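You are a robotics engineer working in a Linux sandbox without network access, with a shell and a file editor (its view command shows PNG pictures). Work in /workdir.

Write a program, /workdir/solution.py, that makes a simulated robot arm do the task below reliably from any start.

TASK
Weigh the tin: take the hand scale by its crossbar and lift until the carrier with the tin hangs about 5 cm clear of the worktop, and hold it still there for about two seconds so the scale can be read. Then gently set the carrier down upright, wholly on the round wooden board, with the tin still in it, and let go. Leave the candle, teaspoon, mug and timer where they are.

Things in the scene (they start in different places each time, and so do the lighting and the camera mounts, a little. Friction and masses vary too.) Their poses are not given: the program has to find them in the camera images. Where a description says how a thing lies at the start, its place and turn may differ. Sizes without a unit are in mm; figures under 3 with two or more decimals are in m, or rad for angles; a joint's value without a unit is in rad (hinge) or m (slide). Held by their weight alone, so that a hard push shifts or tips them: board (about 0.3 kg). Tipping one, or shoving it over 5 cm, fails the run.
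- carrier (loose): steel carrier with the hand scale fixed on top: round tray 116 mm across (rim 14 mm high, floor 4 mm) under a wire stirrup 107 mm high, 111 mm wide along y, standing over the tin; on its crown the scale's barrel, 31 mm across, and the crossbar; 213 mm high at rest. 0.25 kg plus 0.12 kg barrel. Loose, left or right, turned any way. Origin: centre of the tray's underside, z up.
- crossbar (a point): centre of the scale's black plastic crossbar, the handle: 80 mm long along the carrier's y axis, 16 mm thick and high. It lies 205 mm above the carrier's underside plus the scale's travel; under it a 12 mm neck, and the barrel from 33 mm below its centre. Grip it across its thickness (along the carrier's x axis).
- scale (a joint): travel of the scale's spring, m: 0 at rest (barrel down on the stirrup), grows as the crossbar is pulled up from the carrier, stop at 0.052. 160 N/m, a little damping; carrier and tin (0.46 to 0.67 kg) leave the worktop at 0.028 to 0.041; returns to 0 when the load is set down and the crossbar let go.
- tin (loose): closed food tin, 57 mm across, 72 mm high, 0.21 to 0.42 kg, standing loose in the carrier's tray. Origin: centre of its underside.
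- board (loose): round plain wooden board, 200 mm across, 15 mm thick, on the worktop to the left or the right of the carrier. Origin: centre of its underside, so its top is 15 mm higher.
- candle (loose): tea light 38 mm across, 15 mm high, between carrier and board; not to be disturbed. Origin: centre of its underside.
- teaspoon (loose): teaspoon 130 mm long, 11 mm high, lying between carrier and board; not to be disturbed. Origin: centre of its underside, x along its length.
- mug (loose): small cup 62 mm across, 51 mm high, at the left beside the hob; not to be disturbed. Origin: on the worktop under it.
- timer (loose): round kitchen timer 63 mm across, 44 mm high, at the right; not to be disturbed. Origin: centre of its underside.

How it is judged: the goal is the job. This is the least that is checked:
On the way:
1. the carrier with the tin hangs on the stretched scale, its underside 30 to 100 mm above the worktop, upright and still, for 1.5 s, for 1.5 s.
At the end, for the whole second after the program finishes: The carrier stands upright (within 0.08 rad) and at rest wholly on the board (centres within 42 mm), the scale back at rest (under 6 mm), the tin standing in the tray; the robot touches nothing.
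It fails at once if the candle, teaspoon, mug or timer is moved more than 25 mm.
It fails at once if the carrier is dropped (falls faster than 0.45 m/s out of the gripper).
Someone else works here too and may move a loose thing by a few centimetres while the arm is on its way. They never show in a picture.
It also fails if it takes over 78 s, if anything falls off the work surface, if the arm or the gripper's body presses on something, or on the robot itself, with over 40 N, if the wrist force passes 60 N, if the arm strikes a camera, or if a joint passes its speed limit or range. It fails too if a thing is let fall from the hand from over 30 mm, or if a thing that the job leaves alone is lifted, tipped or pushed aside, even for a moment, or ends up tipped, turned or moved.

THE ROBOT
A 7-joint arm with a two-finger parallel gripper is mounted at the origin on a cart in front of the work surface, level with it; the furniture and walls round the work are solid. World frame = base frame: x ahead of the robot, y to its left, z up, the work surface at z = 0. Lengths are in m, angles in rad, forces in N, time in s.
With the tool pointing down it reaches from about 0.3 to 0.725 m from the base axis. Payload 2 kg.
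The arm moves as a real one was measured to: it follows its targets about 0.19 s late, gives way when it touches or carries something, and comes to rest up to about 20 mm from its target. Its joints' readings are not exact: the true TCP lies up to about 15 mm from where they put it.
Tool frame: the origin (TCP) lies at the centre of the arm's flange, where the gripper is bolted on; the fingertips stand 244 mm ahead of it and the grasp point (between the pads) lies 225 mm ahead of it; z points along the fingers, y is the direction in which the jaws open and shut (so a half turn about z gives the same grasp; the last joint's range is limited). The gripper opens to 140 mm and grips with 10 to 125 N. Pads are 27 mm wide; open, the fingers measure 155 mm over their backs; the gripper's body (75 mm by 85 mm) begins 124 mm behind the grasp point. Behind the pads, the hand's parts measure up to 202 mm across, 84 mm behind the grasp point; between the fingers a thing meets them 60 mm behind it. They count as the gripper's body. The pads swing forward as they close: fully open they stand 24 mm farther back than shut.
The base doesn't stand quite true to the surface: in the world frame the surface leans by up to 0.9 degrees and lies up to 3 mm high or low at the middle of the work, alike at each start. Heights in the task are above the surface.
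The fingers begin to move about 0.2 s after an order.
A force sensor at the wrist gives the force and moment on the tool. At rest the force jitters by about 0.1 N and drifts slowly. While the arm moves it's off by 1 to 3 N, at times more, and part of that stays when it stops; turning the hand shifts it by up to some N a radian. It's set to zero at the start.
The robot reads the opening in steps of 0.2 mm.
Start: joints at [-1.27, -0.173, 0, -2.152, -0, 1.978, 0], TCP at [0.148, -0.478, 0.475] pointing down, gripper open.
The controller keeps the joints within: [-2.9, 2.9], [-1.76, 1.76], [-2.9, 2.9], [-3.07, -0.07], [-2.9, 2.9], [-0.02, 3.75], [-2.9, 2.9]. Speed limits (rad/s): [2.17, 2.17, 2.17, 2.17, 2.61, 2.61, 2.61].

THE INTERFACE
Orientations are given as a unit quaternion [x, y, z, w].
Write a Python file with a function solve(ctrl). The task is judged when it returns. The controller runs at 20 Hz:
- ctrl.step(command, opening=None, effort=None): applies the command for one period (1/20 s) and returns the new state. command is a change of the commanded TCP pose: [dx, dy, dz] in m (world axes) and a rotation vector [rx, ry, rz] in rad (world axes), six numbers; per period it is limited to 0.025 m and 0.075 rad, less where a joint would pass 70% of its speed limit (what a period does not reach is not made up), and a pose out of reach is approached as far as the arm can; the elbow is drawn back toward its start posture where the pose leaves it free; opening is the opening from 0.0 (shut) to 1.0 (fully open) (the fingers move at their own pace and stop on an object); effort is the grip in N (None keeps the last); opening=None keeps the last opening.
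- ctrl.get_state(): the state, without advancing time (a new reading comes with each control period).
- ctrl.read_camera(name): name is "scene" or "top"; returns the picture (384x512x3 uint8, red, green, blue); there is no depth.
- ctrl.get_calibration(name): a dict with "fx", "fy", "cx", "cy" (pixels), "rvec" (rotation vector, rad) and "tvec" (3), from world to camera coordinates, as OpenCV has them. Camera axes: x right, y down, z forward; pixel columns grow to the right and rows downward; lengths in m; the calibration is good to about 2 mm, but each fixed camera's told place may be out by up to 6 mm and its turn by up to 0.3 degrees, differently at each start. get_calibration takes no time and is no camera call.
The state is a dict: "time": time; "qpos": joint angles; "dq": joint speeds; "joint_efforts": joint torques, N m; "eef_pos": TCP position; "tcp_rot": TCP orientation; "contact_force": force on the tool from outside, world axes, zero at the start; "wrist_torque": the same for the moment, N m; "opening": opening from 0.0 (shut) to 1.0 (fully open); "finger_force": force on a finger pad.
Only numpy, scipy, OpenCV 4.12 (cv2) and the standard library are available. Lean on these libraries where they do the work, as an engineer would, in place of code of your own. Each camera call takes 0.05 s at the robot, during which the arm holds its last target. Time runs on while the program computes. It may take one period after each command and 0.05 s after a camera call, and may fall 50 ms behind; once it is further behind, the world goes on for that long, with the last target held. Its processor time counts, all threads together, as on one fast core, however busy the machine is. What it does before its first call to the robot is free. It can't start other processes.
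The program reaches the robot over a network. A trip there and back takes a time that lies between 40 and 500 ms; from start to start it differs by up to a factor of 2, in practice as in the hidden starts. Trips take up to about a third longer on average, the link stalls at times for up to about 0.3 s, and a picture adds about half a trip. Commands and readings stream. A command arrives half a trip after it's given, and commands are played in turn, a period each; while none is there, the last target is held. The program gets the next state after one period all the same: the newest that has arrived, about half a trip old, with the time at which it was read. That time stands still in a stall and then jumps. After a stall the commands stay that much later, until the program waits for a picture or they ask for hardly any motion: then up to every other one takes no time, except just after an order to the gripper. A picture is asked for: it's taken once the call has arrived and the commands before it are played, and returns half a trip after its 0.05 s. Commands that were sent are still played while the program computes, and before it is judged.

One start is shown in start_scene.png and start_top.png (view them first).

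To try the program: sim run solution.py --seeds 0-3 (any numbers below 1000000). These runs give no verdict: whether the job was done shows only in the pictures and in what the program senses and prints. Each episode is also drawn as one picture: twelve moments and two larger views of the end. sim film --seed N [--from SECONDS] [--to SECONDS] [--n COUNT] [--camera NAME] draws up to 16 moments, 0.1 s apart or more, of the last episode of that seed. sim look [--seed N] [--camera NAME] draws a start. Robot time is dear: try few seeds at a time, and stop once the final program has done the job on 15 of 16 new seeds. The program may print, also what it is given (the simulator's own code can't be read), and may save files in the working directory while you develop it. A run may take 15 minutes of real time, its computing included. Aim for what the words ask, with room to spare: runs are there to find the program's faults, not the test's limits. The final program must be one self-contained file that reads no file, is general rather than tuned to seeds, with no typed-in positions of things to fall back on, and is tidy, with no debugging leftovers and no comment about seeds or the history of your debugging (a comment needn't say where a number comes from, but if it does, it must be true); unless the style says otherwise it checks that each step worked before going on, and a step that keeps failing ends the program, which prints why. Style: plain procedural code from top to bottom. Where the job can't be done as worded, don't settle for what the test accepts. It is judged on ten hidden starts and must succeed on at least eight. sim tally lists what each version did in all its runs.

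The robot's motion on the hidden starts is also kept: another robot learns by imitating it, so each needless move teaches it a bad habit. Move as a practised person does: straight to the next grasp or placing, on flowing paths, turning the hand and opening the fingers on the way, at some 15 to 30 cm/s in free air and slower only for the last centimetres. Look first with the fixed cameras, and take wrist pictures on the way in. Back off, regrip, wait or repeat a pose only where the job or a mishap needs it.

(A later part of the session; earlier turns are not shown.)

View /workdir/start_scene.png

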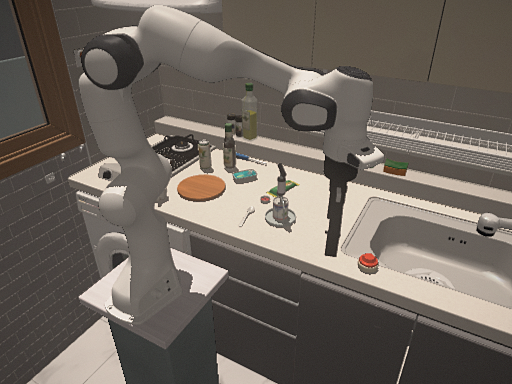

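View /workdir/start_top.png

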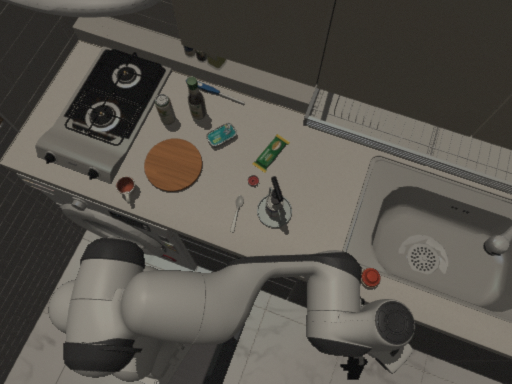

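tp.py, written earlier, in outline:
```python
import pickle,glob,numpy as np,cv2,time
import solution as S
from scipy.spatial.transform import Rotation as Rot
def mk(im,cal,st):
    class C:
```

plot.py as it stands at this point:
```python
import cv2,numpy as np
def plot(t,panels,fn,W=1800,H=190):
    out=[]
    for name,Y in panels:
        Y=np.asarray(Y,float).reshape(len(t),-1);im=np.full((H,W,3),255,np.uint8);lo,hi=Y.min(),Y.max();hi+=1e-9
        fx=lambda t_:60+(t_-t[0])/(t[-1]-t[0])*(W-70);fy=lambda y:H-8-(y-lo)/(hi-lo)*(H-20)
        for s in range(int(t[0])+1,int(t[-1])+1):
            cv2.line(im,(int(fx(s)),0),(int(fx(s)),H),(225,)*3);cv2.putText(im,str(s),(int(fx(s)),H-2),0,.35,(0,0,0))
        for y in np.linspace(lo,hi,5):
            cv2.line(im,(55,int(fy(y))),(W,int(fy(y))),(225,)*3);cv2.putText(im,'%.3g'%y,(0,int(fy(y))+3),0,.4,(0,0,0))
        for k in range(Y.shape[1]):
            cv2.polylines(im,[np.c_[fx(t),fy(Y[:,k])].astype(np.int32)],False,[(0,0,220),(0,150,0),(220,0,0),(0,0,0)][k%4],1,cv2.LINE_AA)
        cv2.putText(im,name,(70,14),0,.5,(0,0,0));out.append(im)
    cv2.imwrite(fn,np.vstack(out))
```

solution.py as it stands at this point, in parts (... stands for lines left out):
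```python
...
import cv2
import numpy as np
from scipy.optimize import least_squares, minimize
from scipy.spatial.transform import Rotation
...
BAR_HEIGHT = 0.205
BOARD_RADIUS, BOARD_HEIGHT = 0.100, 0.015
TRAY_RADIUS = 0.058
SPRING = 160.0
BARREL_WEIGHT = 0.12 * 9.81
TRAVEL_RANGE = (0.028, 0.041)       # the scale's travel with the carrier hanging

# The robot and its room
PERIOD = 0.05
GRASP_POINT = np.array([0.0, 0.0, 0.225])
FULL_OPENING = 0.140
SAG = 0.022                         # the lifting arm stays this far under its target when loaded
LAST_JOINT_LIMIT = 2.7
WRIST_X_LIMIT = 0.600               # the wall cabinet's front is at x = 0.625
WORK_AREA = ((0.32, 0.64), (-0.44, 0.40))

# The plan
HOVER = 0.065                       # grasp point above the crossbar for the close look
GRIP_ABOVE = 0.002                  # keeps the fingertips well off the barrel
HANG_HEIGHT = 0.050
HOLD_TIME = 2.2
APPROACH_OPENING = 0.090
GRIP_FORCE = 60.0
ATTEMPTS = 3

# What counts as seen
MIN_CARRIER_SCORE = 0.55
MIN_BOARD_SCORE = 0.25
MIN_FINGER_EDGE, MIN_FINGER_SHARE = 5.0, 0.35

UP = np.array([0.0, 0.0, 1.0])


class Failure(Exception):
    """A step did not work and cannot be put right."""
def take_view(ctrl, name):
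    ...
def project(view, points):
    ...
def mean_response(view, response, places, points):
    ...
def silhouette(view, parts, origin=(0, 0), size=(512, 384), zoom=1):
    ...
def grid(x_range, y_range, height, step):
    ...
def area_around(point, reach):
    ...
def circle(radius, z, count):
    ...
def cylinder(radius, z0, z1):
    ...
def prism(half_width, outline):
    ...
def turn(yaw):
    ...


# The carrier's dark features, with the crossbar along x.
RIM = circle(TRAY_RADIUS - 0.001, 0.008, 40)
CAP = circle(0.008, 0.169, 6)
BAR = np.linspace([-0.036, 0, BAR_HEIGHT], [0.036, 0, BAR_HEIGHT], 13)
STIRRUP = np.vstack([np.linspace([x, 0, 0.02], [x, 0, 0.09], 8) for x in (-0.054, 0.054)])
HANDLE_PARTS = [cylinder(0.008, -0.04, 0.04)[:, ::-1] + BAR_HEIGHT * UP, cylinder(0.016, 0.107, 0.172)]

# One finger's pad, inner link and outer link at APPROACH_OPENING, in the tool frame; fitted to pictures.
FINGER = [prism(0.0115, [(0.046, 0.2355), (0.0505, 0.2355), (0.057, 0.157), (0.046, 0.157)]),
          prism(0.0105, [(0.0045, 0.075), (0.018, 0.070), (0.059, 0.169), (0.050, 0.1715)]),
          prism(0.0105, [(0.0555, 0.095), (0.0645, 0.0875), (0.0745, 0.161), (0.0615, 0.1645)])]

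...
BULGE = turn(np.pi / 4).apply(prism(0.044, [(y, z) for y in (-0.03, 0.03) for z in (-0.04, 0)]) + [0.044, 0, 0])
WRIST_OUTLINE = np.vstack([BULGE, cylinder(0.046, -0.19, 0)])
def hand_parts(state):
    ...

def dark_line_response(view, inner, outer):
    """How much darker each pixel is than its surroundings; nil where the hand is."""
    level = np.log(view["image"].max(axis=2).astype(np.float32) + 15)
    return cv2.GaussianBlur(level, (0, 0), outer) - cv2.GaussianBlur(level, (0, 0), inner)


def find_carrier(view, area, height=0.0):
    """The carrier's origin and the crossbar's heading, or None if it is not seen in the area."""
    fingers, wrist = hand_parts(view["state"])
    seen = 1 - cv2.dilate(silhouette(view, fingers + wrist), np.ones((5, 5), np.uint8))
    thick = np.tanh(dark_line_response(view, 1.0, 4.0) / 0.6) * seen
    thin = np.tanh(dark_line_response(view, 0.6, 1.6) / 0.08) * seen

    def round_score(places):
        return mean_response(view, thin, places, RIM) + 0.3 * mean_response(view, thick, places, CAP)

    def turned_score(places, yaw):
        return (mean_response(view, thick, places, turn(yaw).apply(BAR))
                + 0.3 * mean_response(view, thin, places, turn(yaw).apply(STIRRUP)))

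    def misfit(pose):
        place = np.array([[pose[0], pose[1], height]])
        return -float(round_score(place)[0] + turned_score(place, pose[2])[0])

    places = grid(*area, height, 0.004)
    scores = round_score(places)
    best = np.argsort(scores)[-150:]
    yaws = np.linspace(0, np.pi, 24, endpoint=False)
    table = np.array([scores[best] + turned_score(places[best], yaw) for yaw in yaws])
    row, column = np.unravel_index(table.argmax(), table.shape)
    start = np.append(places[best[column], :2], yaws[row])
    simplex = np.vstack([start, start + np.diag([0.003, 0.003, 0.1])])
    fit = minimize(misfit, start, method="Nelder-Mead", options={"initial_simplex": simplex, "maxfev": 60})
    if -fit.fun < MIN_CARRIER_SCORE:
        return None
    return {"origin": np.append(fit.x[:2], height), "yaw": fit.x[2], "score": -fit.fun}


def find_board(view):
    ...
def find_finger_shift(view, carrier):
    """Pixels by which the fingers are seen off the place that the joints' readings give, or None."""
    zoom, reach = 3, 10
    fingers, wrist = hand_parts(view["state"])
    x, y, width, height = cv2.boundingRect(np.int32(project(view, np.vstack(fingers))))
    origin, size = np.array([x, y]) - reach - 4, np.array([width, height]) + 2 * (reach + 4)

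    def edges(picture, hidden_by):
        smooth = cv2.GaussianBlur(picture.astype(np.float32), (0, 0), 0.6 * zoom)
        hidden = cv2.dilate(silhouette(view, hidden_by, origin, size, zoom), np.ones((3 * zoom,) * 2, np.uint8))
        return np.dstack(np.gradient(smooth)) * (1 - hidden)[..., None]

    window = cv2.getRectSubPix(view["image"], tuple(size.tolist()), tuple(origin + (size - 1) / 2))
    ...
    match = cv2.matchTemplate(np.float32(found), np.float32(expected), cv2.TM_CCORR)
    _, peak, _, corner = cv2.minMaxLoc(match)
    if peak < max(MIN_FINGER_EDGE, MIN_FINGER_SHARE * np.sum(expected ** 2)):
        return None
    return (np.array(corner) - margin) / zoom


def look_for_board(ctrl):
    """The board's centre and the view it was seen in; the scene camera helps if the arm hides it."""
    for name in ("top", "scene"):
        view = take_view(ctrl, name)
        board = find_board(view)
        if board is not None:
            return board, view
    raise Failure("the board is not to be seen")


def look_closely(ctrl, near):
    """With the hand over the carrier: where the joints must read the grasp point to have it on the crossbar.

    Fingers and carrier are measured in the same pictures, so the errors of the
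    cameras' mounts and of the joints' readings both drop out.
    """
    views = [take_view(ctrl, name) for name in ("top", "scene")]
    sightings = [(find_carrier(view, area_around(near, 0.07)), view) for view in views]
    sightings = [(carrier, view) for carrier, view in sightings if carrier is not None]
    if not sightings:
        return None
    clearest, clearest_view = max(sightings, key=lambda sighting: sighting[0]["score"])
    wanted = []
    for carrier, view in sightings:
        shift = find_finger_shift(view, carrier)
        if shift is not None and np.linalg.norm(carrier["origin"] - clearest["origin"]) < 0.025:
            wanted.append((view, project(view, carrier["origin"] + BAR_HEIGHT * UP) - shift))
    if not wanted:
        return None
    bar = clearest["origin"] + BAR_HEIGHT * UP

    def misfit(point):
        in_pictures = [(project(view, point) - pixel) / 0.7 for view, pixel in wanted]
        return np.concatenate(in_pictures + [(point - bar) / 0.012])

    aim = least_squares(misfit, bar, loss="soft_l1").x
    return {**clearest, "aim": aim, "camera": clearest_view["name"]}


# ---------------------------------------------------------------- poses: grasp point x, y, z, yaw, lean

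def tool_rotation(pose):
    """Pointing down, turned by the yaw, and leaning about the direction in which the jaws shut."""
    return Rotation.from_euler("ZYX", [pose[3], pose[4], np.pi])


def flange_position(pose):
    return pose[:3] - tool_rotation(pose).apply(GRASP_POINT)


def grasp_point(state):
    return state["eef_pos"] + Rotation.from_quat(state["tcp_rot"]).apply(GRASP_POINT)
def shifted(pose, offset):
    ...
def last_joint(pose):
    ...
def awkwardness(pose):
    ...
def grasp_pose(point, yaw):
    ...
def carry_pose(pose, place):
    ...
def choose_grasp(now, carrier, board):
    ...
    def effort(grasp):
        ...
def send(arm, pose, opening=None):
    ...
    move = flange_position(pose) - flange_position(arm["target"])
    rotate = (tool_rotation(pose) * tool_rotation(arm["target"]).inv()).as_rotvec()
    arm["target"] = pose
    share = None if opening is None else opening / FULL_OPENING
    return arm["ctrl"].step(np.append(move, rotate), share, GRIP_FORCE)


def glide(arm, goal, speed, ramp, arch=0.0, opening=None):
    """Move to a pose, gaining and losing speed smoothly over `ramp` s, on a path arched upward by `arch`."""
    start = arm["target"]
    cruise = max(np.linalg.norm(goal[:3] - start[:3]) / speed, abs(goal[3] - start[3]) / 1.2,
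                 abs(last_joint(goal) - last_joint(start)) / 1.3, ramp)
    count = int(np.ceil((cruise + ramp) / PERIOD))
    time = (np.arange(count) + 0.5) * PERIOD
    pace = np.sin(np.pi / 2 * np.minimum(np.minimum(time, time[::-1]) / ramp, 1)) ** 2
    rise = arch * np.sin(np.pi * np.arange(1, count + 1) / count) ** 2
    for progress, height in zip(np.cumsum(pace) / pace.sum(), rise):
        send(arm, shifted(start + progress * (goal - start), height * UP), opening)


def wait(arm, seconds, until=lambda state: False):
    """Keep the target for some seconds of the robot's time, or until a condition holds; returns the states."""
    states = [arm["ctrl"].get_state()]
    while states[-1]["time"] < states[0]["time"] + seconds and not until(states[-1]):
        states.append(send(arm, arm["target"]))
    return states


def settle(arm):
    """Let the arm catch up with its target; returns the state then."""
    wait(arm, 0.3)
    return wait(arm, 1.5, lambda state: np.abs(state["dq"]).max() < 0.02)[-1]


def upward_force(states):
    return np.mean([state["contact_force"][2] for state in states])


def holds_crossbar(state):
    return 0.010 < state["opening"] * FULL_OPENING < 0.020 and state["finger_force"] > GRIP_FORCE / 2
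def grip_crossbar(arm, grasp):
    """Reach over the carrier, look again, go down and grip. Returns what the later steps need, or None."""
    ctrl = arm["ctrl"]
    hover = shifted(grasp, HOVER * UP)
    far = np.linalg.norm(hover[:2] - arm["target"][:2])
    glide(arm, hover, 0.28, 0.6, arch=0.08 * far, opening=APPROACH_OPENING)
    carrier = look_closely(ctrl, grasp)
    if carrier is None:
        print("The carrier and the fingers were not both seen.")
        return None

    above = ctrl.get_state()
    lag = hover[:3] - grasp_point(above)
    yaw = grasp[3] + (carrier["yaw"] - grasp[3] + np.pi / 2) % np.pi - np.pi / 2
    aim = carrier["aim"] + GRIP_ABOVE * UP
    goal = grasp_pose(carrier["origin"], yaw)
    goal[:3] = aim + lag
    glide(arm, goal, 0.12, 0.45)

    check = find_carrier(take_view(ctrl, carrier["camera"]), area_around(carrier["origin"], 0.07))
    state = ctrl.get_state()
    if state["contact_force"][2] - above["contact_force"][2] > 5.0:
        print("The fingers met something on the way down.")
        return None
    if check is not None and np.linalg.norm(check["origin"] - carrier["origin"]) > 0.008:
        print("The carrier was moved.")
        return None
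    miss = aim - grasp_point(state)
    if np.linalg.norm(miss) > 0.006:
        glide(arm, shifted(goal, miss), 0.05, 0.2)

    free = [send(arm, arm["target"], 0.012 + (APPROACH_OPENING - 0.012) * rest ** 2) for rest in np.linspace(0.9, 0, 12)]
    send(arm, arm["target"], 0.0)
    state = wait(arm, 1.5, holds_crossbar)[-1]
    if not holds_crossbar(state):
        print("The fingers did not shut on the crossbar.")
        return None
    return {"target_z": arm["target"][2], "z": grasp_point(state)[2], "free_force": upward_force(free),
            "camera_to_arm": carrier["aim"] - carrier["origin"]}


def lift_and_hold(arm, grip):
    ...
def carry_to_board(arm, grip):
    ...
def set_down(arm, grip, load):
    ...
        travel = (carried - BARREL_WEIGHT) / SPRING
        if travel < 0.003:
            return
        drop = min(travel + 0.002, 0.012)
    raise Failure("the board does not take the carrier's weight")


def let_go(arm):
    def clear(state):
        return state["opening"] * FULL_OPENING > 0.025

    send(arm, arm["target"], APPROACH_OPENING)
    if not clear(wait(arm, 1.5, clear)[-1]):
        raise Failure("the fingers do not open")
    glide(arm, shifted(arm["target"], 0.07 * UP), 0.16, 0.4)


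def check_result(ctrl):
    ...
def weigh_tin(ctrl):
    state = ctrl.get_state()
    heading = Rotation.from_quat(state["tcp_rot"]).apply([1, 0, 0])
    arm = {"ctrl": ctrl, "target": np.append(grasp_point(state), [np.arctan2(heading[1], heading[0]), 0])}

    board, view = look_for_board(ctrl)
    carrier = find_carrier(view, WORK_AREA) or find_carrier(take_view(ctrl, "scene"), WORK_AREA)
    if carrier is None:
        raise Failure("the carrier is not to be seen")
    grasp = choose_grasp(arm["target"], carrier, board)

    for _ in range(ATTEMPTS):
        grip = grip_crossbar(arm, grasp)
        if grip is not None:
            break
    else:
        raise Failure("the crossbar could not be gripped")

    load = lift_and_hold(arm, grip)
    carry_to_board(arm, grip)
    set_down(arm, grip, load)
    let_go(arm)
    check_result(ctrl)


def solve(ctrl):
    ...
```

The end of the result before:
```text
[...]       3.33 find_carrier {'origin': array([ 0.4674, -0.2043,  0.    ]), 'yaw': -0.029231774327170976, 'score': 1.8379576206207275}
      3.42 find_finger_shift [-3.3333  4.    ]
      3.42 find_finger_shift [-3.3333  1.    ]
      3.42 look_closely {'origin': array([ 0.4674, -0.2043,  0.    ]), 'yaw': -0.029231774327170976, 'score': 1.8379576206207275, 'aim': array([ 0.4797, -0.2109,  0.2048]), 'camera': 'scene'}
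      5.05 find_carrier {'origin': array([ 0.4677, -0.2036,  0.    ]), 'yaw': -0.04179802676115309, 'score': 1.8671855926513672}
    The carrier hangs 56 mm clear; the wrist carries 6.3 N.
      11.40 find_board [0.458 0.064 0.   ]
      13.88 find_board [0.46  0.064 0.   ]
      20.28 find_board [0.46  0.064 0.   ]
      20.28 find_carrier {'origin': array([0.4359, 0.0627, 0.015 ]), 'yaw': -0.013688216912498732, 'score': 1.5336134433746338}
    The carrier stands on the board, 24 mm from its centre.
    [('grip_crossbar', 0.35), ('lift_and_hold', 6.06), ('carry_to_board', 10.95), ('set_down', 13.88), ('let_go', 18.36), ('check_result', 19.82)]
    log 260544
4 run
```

```bash
cd /workdir; cat > an.py <<'E'
import pickle,sys,numpy as np,cv2,solution as S
from tp import mk,draw
from plot import plot
from scipy.spatial.transform import Rotation as Rot
np.set_printoptions(precision=1,suppress=True,linewidth=200)
rows=[]
for tag in sys.argv[1:]:
    D=pickle.load(open(f'logs/r_{tag}.pk','rb'));L=D['L'];g=lambda n:np.array([l[0][n] for l in L])
    t=g('time');P=np.array([l[1] for l in L])+D['s0']['eef_pos'];G=np.array([S.grasp_point(l[0]) for l in L]);R=Rot.from_quat(g('tcp_rot'))
    tu,iu=np.unique(t,return_index=True);v=np.array([np.interp(t+.075,tu,G[iu,k])-np.interp(t-.075,tu,G[iu,k]) for k in range(3)]).T/.15
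    plot(t,[('z',np.c_[P[:,2]-.225,G[:,2]]),('v',v),('tilt',R.apply([0,0,1])[:,:2]),('F',g('contact_force')),('T',g('wrist_torque')),('op',np.c_[g('opening')*140,g('finger_force')])],f'pics/p_{tag}.png')
    T=[]
    for n,im,st,ev in D['P'][1:]:
        vw=mk(im,D['cal'][n],st);gp=S.grasp_point(st)
        if ev=='grip_crossbar':
            c=S.find_carrier(vw,S.area_around(gp,.07))
            if c: T.append(draw(vw,c,(lambda s:np.zeros(2) if s is None else s)(S.find_finger_shift(vw,c)),z=4,W=61,H=101,ctr=.19));continue
        u=np.round(S.project(vw,gp*[1,1,0]+[0,0,.15]));x=cv2.resize(cv2.getRectSubPix(im,(81,134),tuple(u))[...,::-1],(244,404),interpolation=cv2.INTER_CUBIC);T.append((255*(x/255)**.7).astype(np.uint8))
    if len(T)>8:T=T[:5]+T[-3:]
    rows.append(np.hstack(T+[0*T[0]]*(8-len(T))))
cv2.imwrite('pics/z.png',np.vstack(rows))
E
python an.py 257684 258410 274379 260544
```

View /workdir/pics/z.png

View /workdir/pics/p_260544.png

View /workdir/pics/p_257684.png

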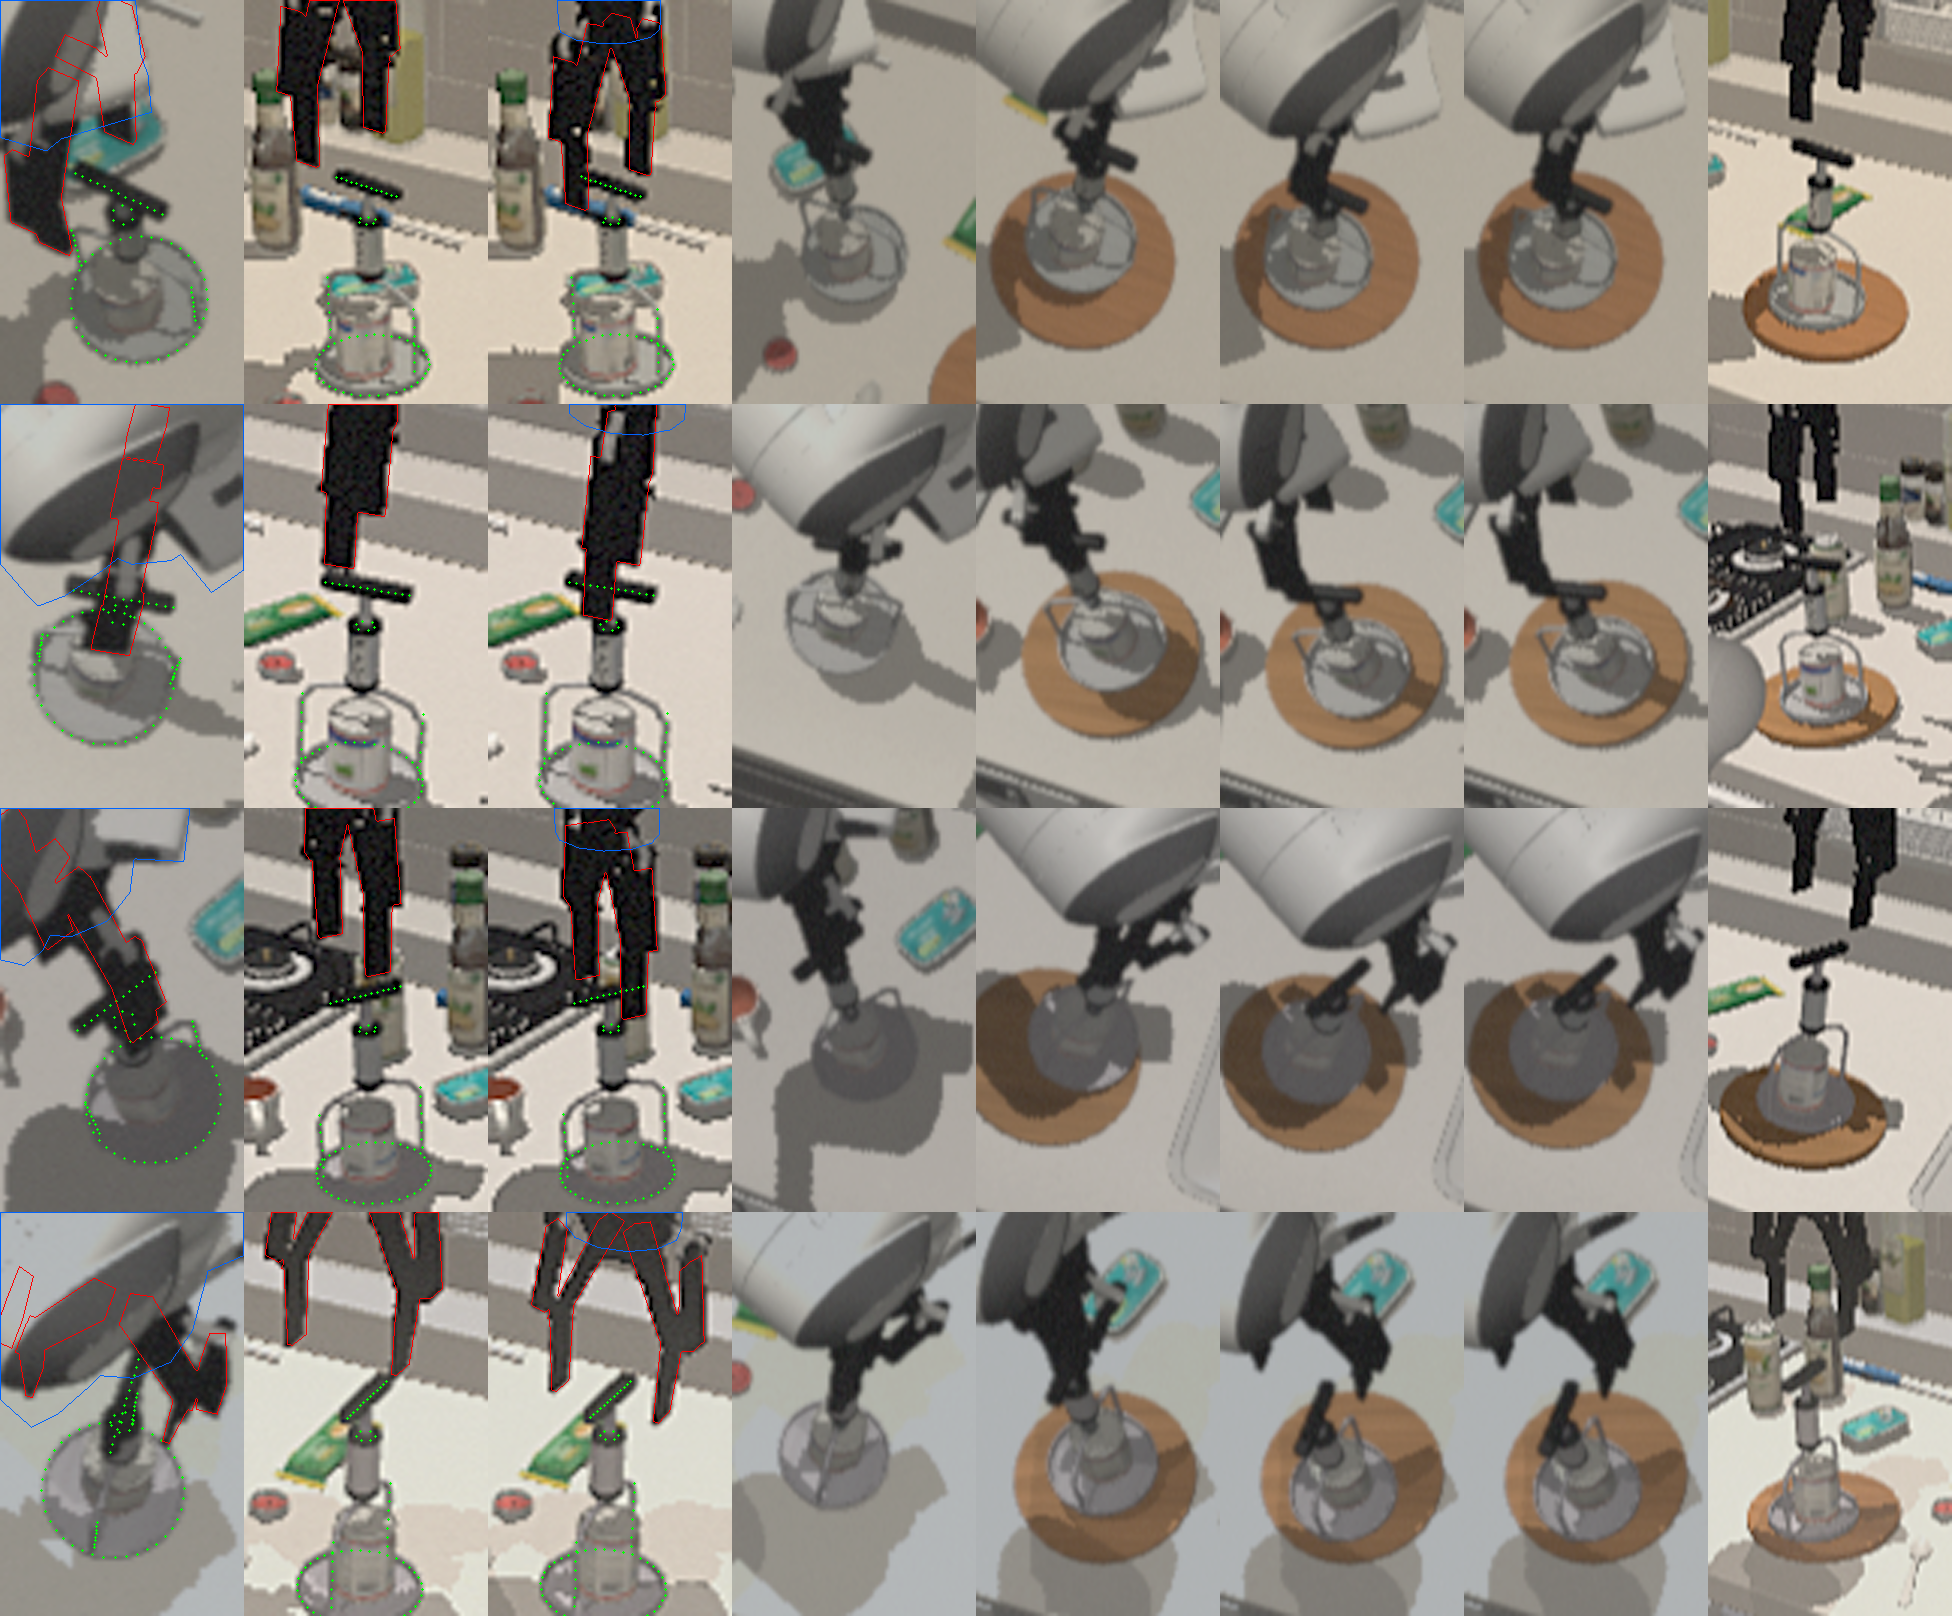

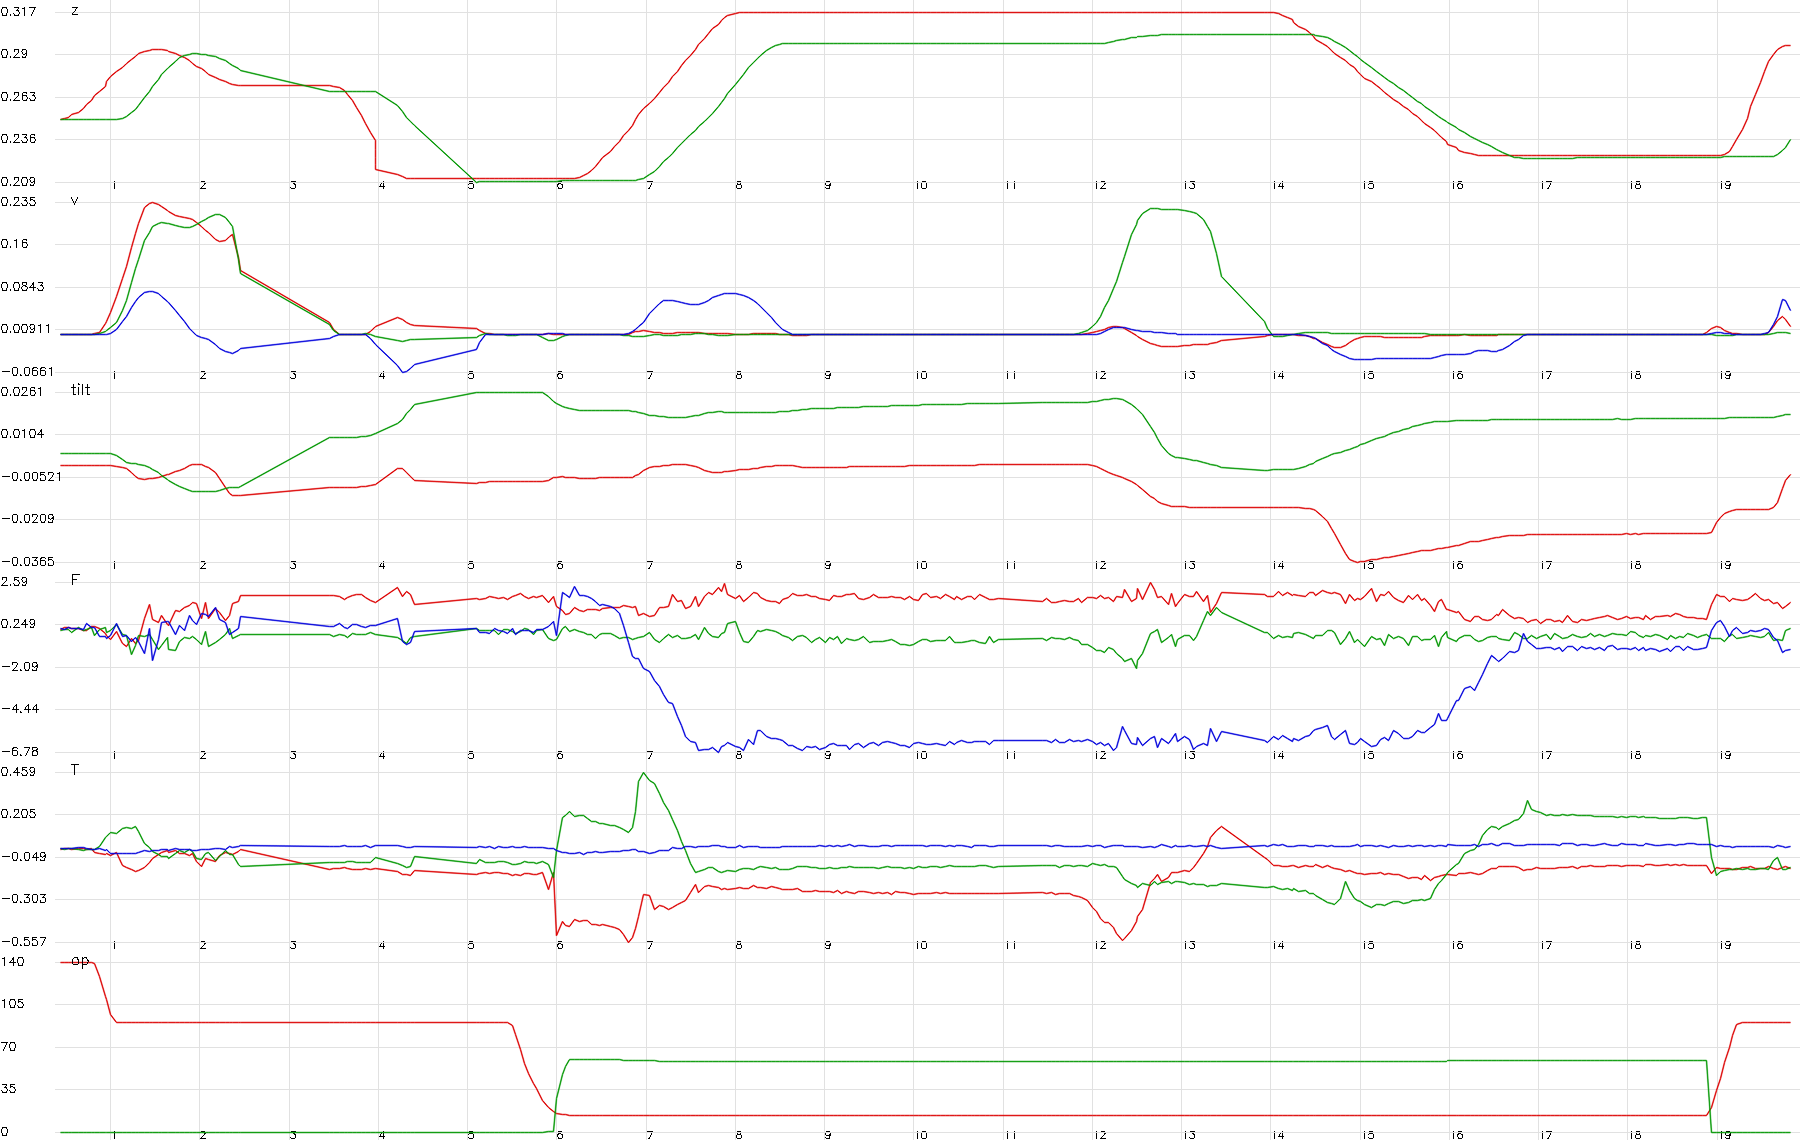

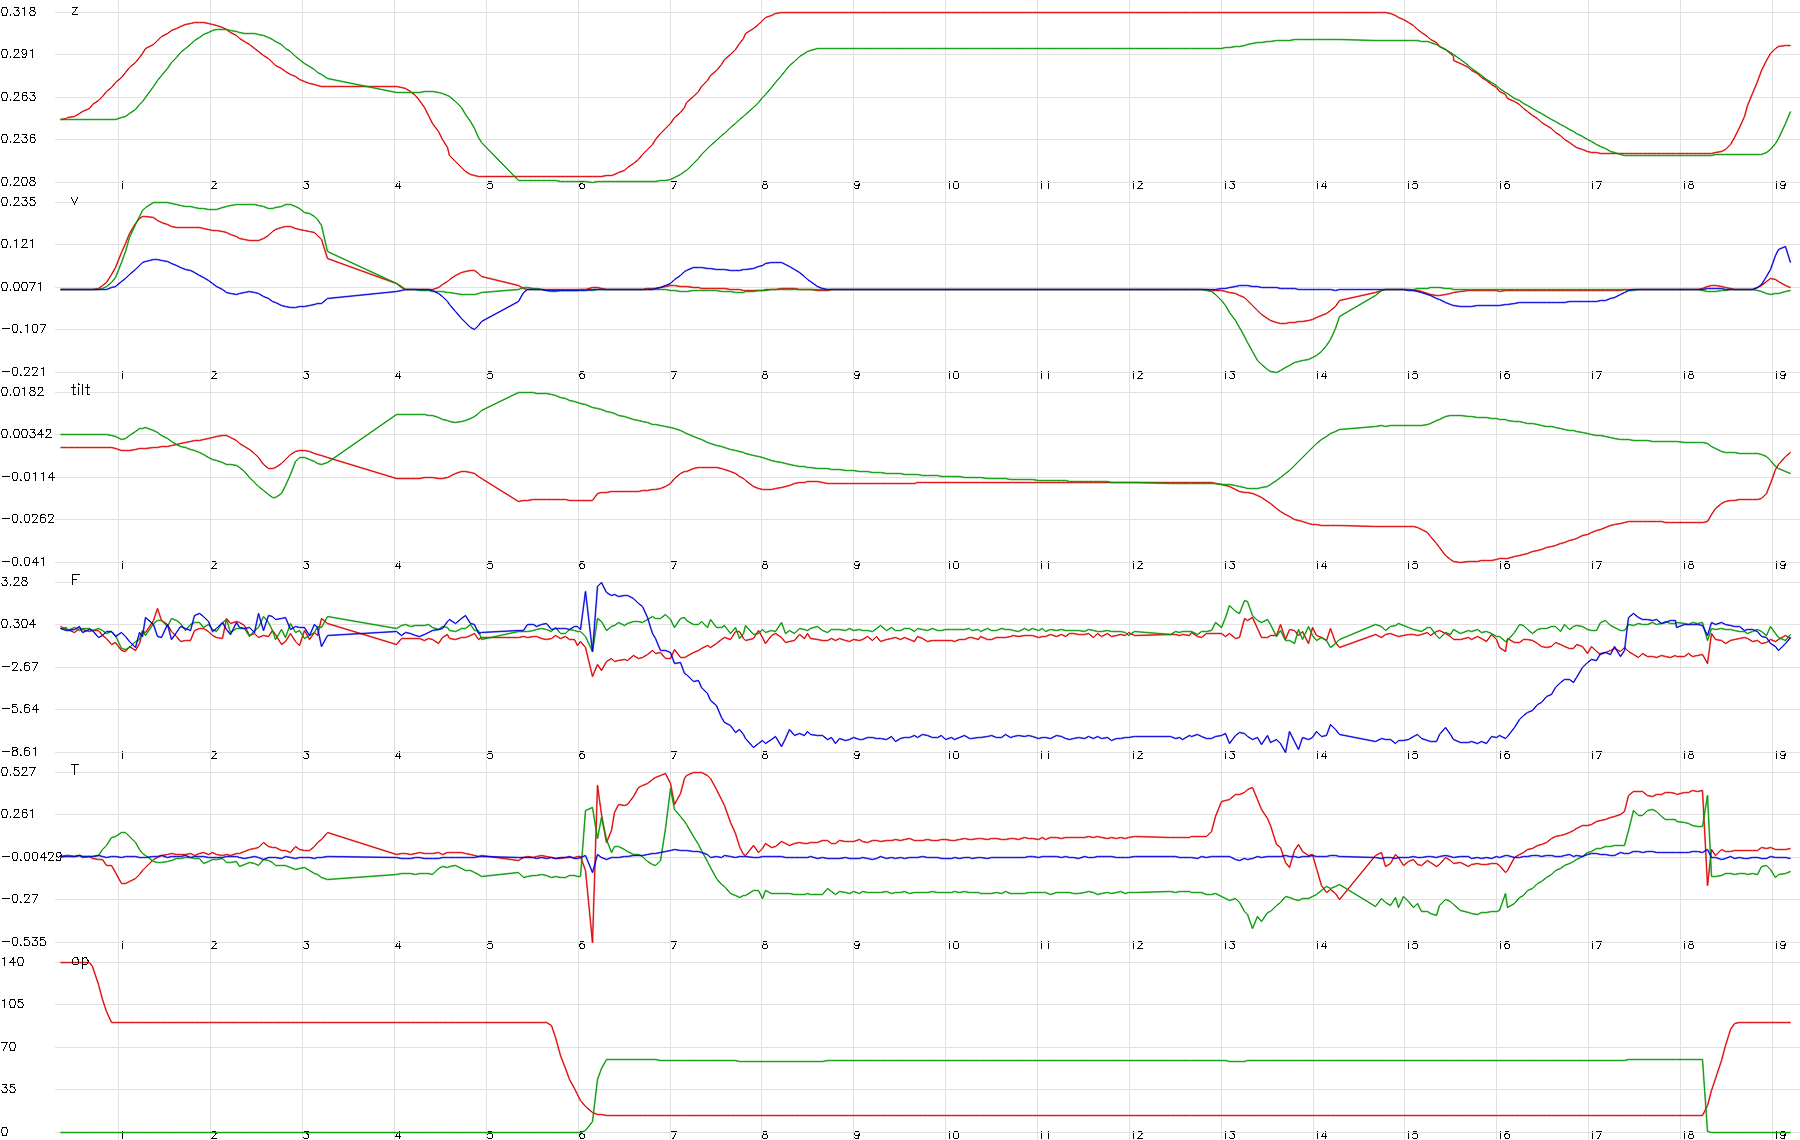

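```bash
cd /workdir; python - <<'E'
s=open('solution.py').read()
def rep(a,b):
    global s
    assert s.count(a)==1,a
    s=s.replace(a,b)
def between(a,b,new):
    global s
    i=s.index(a);j=s.index(b,i);s=s[:i]+new+s[j:]
rep("HOLD_TIME = 2.2\n","HOLD_TIME = 2.0\n")
rep("LAST_JOINT_LIMIT =","DRAW_IN = 0.006                     # lowering the load swings it this far towards the base\nLAST_JOINT_LIMIT =")
rep("PERIOD = 0.05\n","PERIOD = 0.05\nARM_DELAY = 0.19\n")
rep("MIN_CARRIER_SCORE = 0.55\n","MIN_CARRIER_SCORE = 0.55            # near the expected place, where the hand may hide some of it\nMIN_SEARCH_SCORE = 0.85             # in the whole work area\n")
rep("MIN_FINGER_EDGE, MIN_FINGER_SHARE = 5.0, 0.35","MIN_FINGER_EDGE, MIN_FINGER_SHARE = 3.0, 0.35")
rep("cylinder(0.016, 0.107, 0.172)]","cylinder(0.016, 0.164, 0.172)]")
rep('surroundings; nil where the hand is."','surroundings."')
rep("def find_carrier(view, area, height=0.0):","def find_carrier(view, area, height=0.0, min_score=MIN_CARRIER_SCORE):")
rep("-fit.fun < MIN_CARRIER_SCORE","-fit.fun < min_score")
between("    def edges(picture, hidden_by)","def look_for_board",'''    def edges(picture):
        return np.dstack(np.gradient(cv2.GaussianBlur(picture.astype(np.float32), (0, 0), 0.6 * zoom)))

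    def clear_of(parts):
        hidden = cv2.dilate(silhouette(view, parts, origin, size, zoom), np.ones((3 * zoom, 3 * zoom), np.uint8))
        return np.float32(1 - hidden)[..., None]

    window = cv2.getRectSubPix(view["image"], tuple(size.tolist()), tuple(origin + (size - 1) / 2))
    window = cv2.resize(window.max(axis=2), None, fx=zoom, fy=zoom, interpolation=cv2.INTER_CUBIC)
    model = silhouette(view, fingers, origin, size, zoom)
    black = np.percentile(window[model > 0], 10)
    usable = clear_of([turn(carrier["yaw"]).apply(part) + carrier["origin"] for part in HANDLE_PARTS])
    found = edges(np.clip((black + 70 - window) / 60, 0, 1)) * usable
    margin = reach * zoom
    expected = (edges(model) * clear_of(wrist))[margin:-margin, margin:-margin]
    _, peak, _, (x, y) = cv2.minMaxLoc(cv2.matchTemplate(found, expected, cv2.TM_CCORR))
    perfect = np.sum(expected ** 2 * usable[y:y + expected.shape[0], x:x + expected.shape[1]])
    if peak < max(MIN_FINGER_EDGE, MIN_FINGER_SHARE * perfect):
        return None
    return (np.array([x, y]) - margin) / zoom


''')
between("    wanted = []\n","# ---------------------------------------------------------------- poses",'''    bar = clearest["origin"] + BAR_HEIGHT * UP
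    origins = {view["name"]: clearest["origin"] for view in views}
    wanted = []
    for carrier, view in sightings:
        if np.linalg.norm(carrier["origin"] - clearest["origin"]) > 0.025:
            continue
        origins[view["name"]] = carrier["origin"]
        shift = find_finger_shift(view, carrier)
        if shift is not None:
            wanted.append((view, project(view, carrier["origin"] + BAR_HEIGHT * UP) - shift))
    if not wanted:
        return None

    def misfit(point):
        """Pictures are good to 0.7 pixels; the joints' readings, to 12 mm."""
        in_pictures = [(project(view, point) - pixel) / 0.7 for view, pixel in wanted]
        return np.concatenate(in_pictures + [(point - bar) / 0.012])

    aim = least_squares(misfit, bar, loss="soft_l1").x
    return {**clearest, "aim": aim, "camera": clearest_view["name"], "origins": origins}


''')
between("def glide(","def wait(",'''def ease(count, ramp):
    """Progress from 0 to 1 over some periods, gaining and losing speed smoothly over `ramp` s."""
    time = (np.arange(count) + 0.5) * PERIOD
    pace = np.sin(np.pi / 2 * np.minimum(np.minimum(time, time[::-1]) / ramp, 1)) ** 2
    return np.cumsum(pace) / pace.sum()


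def glide(arm, goal, speed, ramp, arch=0.0, line_up=1.0, opening=None):
    """Move to a pose on a path arched upward by `arch`; all but the height is done in the `line_up` share of the time."""
    start = arm["target"]
    cruise = max(np.linalg.norm(goal[:3] - start[:3]) / speed, abs(goal[3] - start[3]) / 1.2,
                 abs(last_joint(goal) - last_joint(start)) / 1.3, ramp)
    count = int(np.ceil((cruise + ramp) / PERIOD))
    early = ease(int(line_up * count), ramp)
    path = start + np.outer(np.append(early, np.ones(count - len(early))), goal - start)
    path[:, 2] = start[2] + ease(count, ramp) * (goal[2] - start[2])
    path[:, 2] += arch * np.sin(np.pi * np.arange(1, count + 1) / count) ** 2
    for pose in path:
        send(arm, pose, opening)


''')
between("def settle(","def upward_force",'''def catch_up(arm):
    """Give the arm the time by which it follows late, so that the next picture shows it at rest."""
    for _ in range(int(ARM_DELAY / PERIOD)):
        send(arm, arm["target"])


def settle(arm):
    """Wait until the hand is at rest; returns the states over which it was."""
    catch_up(arm)
    for _ in range(15):
        states = wait(arm, 0.14)
        if np.linalg.norm(grasp_point(states[-1]) - grasp_point(states[0])) < 0.001:
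            return states
    raise Failure("the arm does not come to rest")


''')
rep("opening=APPROACH_OPENING)\n    carrier = look","opening=APPROACH_OPENING)\n    catch_up(arm)\n    carrier = look")
rep("    glide(arm, goal, 0.12, 0.45)\n\n","    glide(arm, goal, 0.12, 0.45, line_up=0.75)\n\n    catch_up(arm)\n")
between('    return {"target_z"','def let_go','''    return {"target_z": arm["target"][2], "state": state, "free_force": upward_force(free), "carrier": carrier}


def lift(arm, grip):
    """Lift until the carrier hangs clear. Returns the load, and the time since which it has hung still."""
    rise = HANG_HEIGHT + np.mean(TRAVEL_RANGE) + SAG
    for _ in range(ATTEMPTS):
        glide(arm, shifted(arm["target"], rise * UP), 0.07, 0.6)
        states = settle(arm) + wait(arm, 0.4)
        load = grip["free_force"] - upward_force(states)
        if load < 2.5 or not holds_crossbar(states[-1]):
            raise Failure("the carrier did not come up with the hand")
        travel = np.clip((load - BARREL_WEIGHT) / SPRING, *TRAVEL_RANGE)
        height = (grasp_point(states[-1]) - grasp_point(grip["state"]))[2] - travel
        rise = HANG_HEIGHT - height
        if abs(rise) < 0.013:
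            print(f"The carrier hangs {1000 * height:.0f} mm clear; the wrist carries {load:.1f} N.")
            return load, states[0]["time"]
    raise Failure("the carrier could not be brought to the weighing height")


def tray_to_board(grip, board, view):
    """The move that brings the hanging tray over the board's centre, allowing for the hand's tilt since it gripped."""
    state, carrier = view["state"], grip["carrier"]
    tilt = Rotation.from_quat(state["tcp_rot"]) * Rotation.from_quat(grip["state"]["tcp_rot"]).inv()
    tray = grasp_point(state) - tilt.apply((BAR_HEIGHT + np.mean(TRAVEL_RANGE)) * UP)
    centre = board + carrier["aim"] - carrier["origins"][view["name"]]
    outward = board / np.linalg.norm(board)
    return (centre - tray + DRAW_IN * outward) * [1, 1, 0]


def set_down(arm, grip, load):
    """Look at the board again, line up with it, and lower until it carries the load and the spring is slack."""
    catch_up(arm)
    board, view = look_for_board(arm["ctrl"])
    if not holds_crossbar(view["state"]):
        raise Failure("the crossbar slipped from the fingers")
    hanging_force = upward_force([view["state"]])
    goal = carry_pose(arm["target"], arm["target"][:3] + tray_to_board(grip, board, view))
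    goal[2] = grip["target_z"] + BOARD_HEIGHT - 0.001
    glide(arm, goal, 0.045, 0.5, line_up=0.38)
    for _ in range(ATTEMPTS):
        carried = load - (upward_force(settle(arm)) - hanging_force)
        travel = (carried - BARREL_WEIGHT) / SPRING
        if travel < 0.004:
            return
        glide(arm, shifted(arm["target"], -min(travel + 0.002, 0.012) * UP), 0.03, 0.3)
    raise Failure("the board does not take the carrier's weight")


''')
rep('''    carrier = find_carrier(view, WORK_AREA) or find_carrier(take_view(ctrl, "scene"), WORK_AREA)
''','''    carrier = (find_carrier(view, WORK_AREA, min_score=MIN_SEARCH_SCORE)
               or find_carrier(take_view(ctrl, "scene"), WORK_AREA, min_score=MIN_SEARCH_SCORE))
''')
rep('''    load = lift_and_hold(arm, grip)
    carry_to_board(arm, grip)
''','''    load, still_since = lift(arm, grip)
    board, view = look_for_board(ctrl)
    wait(arm, still_since + HOLD_TIME - ARM_DELAY - view["state"]["time"])
    glide(arm, carry_pose(arm["target"], arm["target"][:3] + tray_to_board(grip, board, view)), 0.22, 0.8)
''')
open('solution.py','w').write(s)
w=open('wrap.txt').read().replace("'lift_and_hold','carry_to_board'","'lift'").replace("'find_carrier','find_board','find_finger_shift','look_closely','choose_grasp'","'find_finger_shift','look_closely','choose_grasp','tray_to_board'")
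w=w.replace("print('  %.2f'%ctrl.get_state()['time'],n,r)","print('  %.2f'%ctrl.get_state()['time'],n,r)\n                p.res.append((n,r))").replace("s.ev=[]","s.ev=[];s.res=[]").replace("ev=p.ev,","ev=p.ev,res=p.res,")
w=w.replace("        st=s.c.step(cmd,o,e);","        if s.ev[-1][0]=='lift' and SNAP and not any(x[0]=='scene' and x[3]=='lift' for x in s.P) and s.P[-1][3]=='lift':s.read_camera('scene')\n        st=s.c.step(cmd,o,e);").replace("_solve=solve","_solve=solve;SNAP=True")
open('wrap.txt','w').write(w)
E
cat > t4.py <<'E'
import pickle,glob,numpy as np,solution as S
from tp import mk
np.set_printoptions(precision=1,suppress=True,linewidth=200)
for f in sorted(glob.glob('logs/r_*')):
    D=pickle.load(open(f,'rb'));out=[]
    for n,im,st,ev in D['P'][1:3]:
        v=mk(im,D['cal'][n],st);c=S.find_carrier(v,S.area_around(S.grasp_point(st),.07));out+=[S.find_finger_shift(v,c),abs(st['dq']).max().round(3)]
    print(f,out)
E
python t4.py; python - <<'E'
import pickle,numpy as np,sys
sys.path.insert(0,'/workdir');import solution as S
D=pickle.load(open('/workdir/logs/r_274379.pk','rb'))
for l in D['L']:
    if 14.9<l[0]['time']<15.15:print(l[0]['time'],S.grasp_point(l[0]))
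E
cat solution.py wrap.txt > dev.py; sim run dev.py --seeds 5-10 | grep -v drawn
```

```text
logs/r_257684.pk [array([-4.,  4.]), np.float64(0.132), array([-2. ,  1.3]), np.float64(0.007)]
logs/r_258410.pk [array([-2. , -0.3]), np.float64(0.065), array([-4.,  1.]), np.float64(0.009)]
logs/r_260544.pk [array([-3.3,  4. ]), np.float64(0.042), array([-3.3,  1. ]), np.float64(0.003)]
logs/r_274379.pk [array([0.3, 3.3]), np.float64(0.143), array([-2.7,  1.7]), np.float64(0.004)]
14.9083 [ 0.49103105 -0.17586398  0.30447798]
14.9583 [ 0.49155333 -0.18735343  0.30433351]
15.0083 [ 0.49204641 -0.19895116  0.30415907]
15.05 [ 0.49244919 -0.20871109  0.30401777]
15.1083 [ 0.49298992 -0.2223974   0.30385323]
seed 5: ran (22.79 s, 0.16 s of it while the program computed)
  peaks (forces smoothed over 0.04 s; joint_speed as a share of its limit): {'wrist_N': 7.45, 'joint_speed': 0.29}
  printed:
      0.42 choose_grasp [0.4387 0.1939 0.205  0.1167 0.    ]
      4.90 find_finger_shift [-1.3333  2.3333]
      4.90 find_finger_shift [-2.3333  1.6667]
      4.90 look_closely {'origin': array([0.4335, 0.1945, 0.    ]), 'yaw': 0.11984645312219842, 'score': 1.7216737270355225, 'aim': array([0.4454, 0.1925, 0.2071]), 'camera': 'scene', 'origins': {'top': array([0.4383, 0.194 , 0.    ]), 'scene': array([0.4335, 0.1945, 0.    ])}}
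    The carrier hangs 56 mm clear; the wrist carries 6.0 N.
      11.91 tray_to_board [ 0.0442 -0.4819  0.    ]
      15.56 tray_to_board [0.003  0.0086 0.    ]
    The carrier stands on the board, 12 mm from its centre.
    [('grip_crossbar', 0.42), ('lift', 7.54), ('set_down', 14.9), ('let_go', 18.46), ('check_result', 19.9)]
    log 257627
seed 6: ran (21.47 s, 0.16 s of it while the program computed)
  peaks (forces smoothed over 0.04 s; joint_speed as a share of its limit): {'wrist_N': 7.04, 'joint_speed': 0.53}
  printed:
      0.38 choose_grasp [ 0.4656 -0.3031  0.205   0.5758  0.    ]
      3.65 find_finger_shift [-3.     -0.6667]
      3.65 find_finger_shift [-3.3333  0.    ]
      3.65 look_closely {'origin': array([ 0.471 , -0.2969,  0.    ]), 'yaw': 0.5497892674432635, 'score': 1.884167194366455, 'aim': array([ 0.4653, -0.3109,  0.2115]), 'camera': 'scene', 'origins': {'top': array([ 0.466 , -0.3031,  0.    ]), 'scene': array([ 0.471 , -0.2969,  0.    ])}}
    The carrier hangs 54 mm clear; the wrist carries 6.4 N.
      10.38 tray_to_board [0.0374 0.4681 0.    ]
      13.96 tray_to_board [0.0222 0.0076 0.    ]
    The carrier stands on the board, 13 mm from its centre.
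    [('grip_crossbar', 0.38), ('lift', 6.11), ('set_down', 13.32), ('let_go', 17.21), ('check_result', 18.77)]
    log 294039
seed 7: ran (22.32 s, 0.15 s of it while the program computed)
  peaks (forces smoothed over 0.04 s; joint_speed as a share of its limit): {'wrist_N': 7.18, 'joint_speed': 0.27}
  printed:
      0.42 choose_grasp [ 0.4364  0.1009  0.205  -1.0179  0.    ]
      4.62 find_finger_shift [-2.3333  2.3333]
      4.62 find_finger_shift [-1.6667  2.    ]
      4.62 look_closely {'origin': array([0.4284, 0.0958, 0.    ]), 'yaw': 2.1171382316157477, 'score': 1.8300142288208008, 'aim': array([0.4451, 0.0981, 0.2055]), 'camera': 'scene', 'origins': {'top': array([0.4376, 0.1015, 0.    ]), 'scene': array([0.4284, 0.0958, 0.    ])}}
    The carrier hangs 48 mm clear; the wrist carries 7.0 N.
      11.69 tray_to_board [ 0.0194 -0.3877  0.    ]
      14.99 tray_to_board [0.0035 0.008  0.    ]
    The carrier stands on the board, 11 mm from its centre.
    [('grip_crossbar', 0.42), ('lift', 7.28), ('set_down', 14.29), ('let_go', 17.92), ('check_result', 19.4)]
    log 257784
seed 8: stopped at 14.65 s: the arm or the gripper's body pressed on something with over 40 N (arm wrist2 on hood_c1) (14.65 s, 0.15 s of it while the program computed)
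  peaks (forces smoothed over 0.04 s; joint_speed as a share of its limit): {'wrist_N': 8.64, 'joint_speed': 0.36}
  printed:
      0.33 choose_grasp [ 0.5209 -0.2236  0.205  -1.9433  0.    ]
      3.60 find_finger_shift [-2.3333  1.3333]
      3.60 find_finger_shift [-1.6667  0.    ]
      3.60 look_closely {'origin': array([ 0.5288, -0.2218,  0.    ]), 'yaw': 1.1790990443993719, 'score': 1.7249693870544434, 'aim': array([ 0.5268, -0.2286,  0.2075]), 'camera': 'scene', 'origins': {'top': array([ 0.5218, -0.2231,  0.    ]), 'scene': array([ 0.5288, -0.2218,  0.    ])}}
    The carrier hangs 53 mm clear; the wrist carries 6.9 N.
      10.23 tray_to_board [-0.0276  0.4721  0.    ]
      13.82 tray_to_board [0.0142 0.0272 0.    ]
seed 9: ran (21.42 s, 0.16 s of it while the program computed)
  peaks (forces smoothed over 0.04 s; joint_speed as a share of its limit): {'wrist_N': 6.24, 'joint_speed': 0.28}
  printed:
      0.35 choose_grasp [ 0.5235  0.1505  0.205  -0.5591  0.    ]
      4.48 find_finger_shift [-1.6667 -0.3333]
      4.48 find_finger_shift [-3.      0.3333]
      4.48 look_closely {'origin': array([0.5185, 0.1569, 0.    ]), 'yaw': 2.517302338812998, 'score': 2.103698968887329, 'aim': array([0.5236, 0.1455, 0.2065]), 'camera': 'scene', 'origins': {'top': array([0.5236, 0.1505, 0.    ]), 'scene': array([0.5185, 0.1569, 0.    ])}}
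    The carrier hangs 60 mm clear; the wrist carries 5.6 N.
      11.18 tray_to_board [-0.1035 -0.4617  0.    ]
      14.72 tray_to_board [0.0108 0.0017 0.    ]
    The carrier stands on the board, 11 mm from its centre.
    [('grip_crossbar', 0.35), ('lift', 6.87), ('set_down', 14.18), ('let_go', 17.62), ('check_result', 18.97)]
    log 271560
seed 10: ran (20.37 s, 0.12 s of it while the program computed)
  peaks (forces smoothed over 0.04 s; joint_speed as a share of its limit): {'wrist_N': 7.58, 'joint_speed': 0.36}
  printed:
      0.33 choose_grasp [ 0.5078 -0.2223  0.205  -1.8869  0.    ]
      3.53 find_finger_shift [-3.6667  1.    ]
      3.53 find_finger_shift [-2.3333 -0.3333]
      3.53 look_closely {'origin': array([ 0.5153, -0.2212,  0.    ]), 'yaw': 1.2512337809951801, 'score': 1.6486715078353882, 'aim': array([ 0.5128, -0.2316,  0.2076]), 'camera': 'scene', 'origins': {'top': array([ 0.5078, -0.2227,  0.    ]), 'scene': array([ 0.5153, -0.2212,  0.    ])}}
    The carrier hangs 50 mm clear; the wrist carries 7.0 N.
      10.66 tray_to_board [-0.0365  0.2997  0.    ]
      13.47 tray_to_board [0.0073 0.0018 0.    ]
    The carrier stands on the board, 6 mm from its centre.
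    [('grip_crossbar', 0.33), ('lift', 6.19), ('set_down', 12.88), ('let_go', 16.45), ('check_result', 17.84)]
    log 256035
6 run
```

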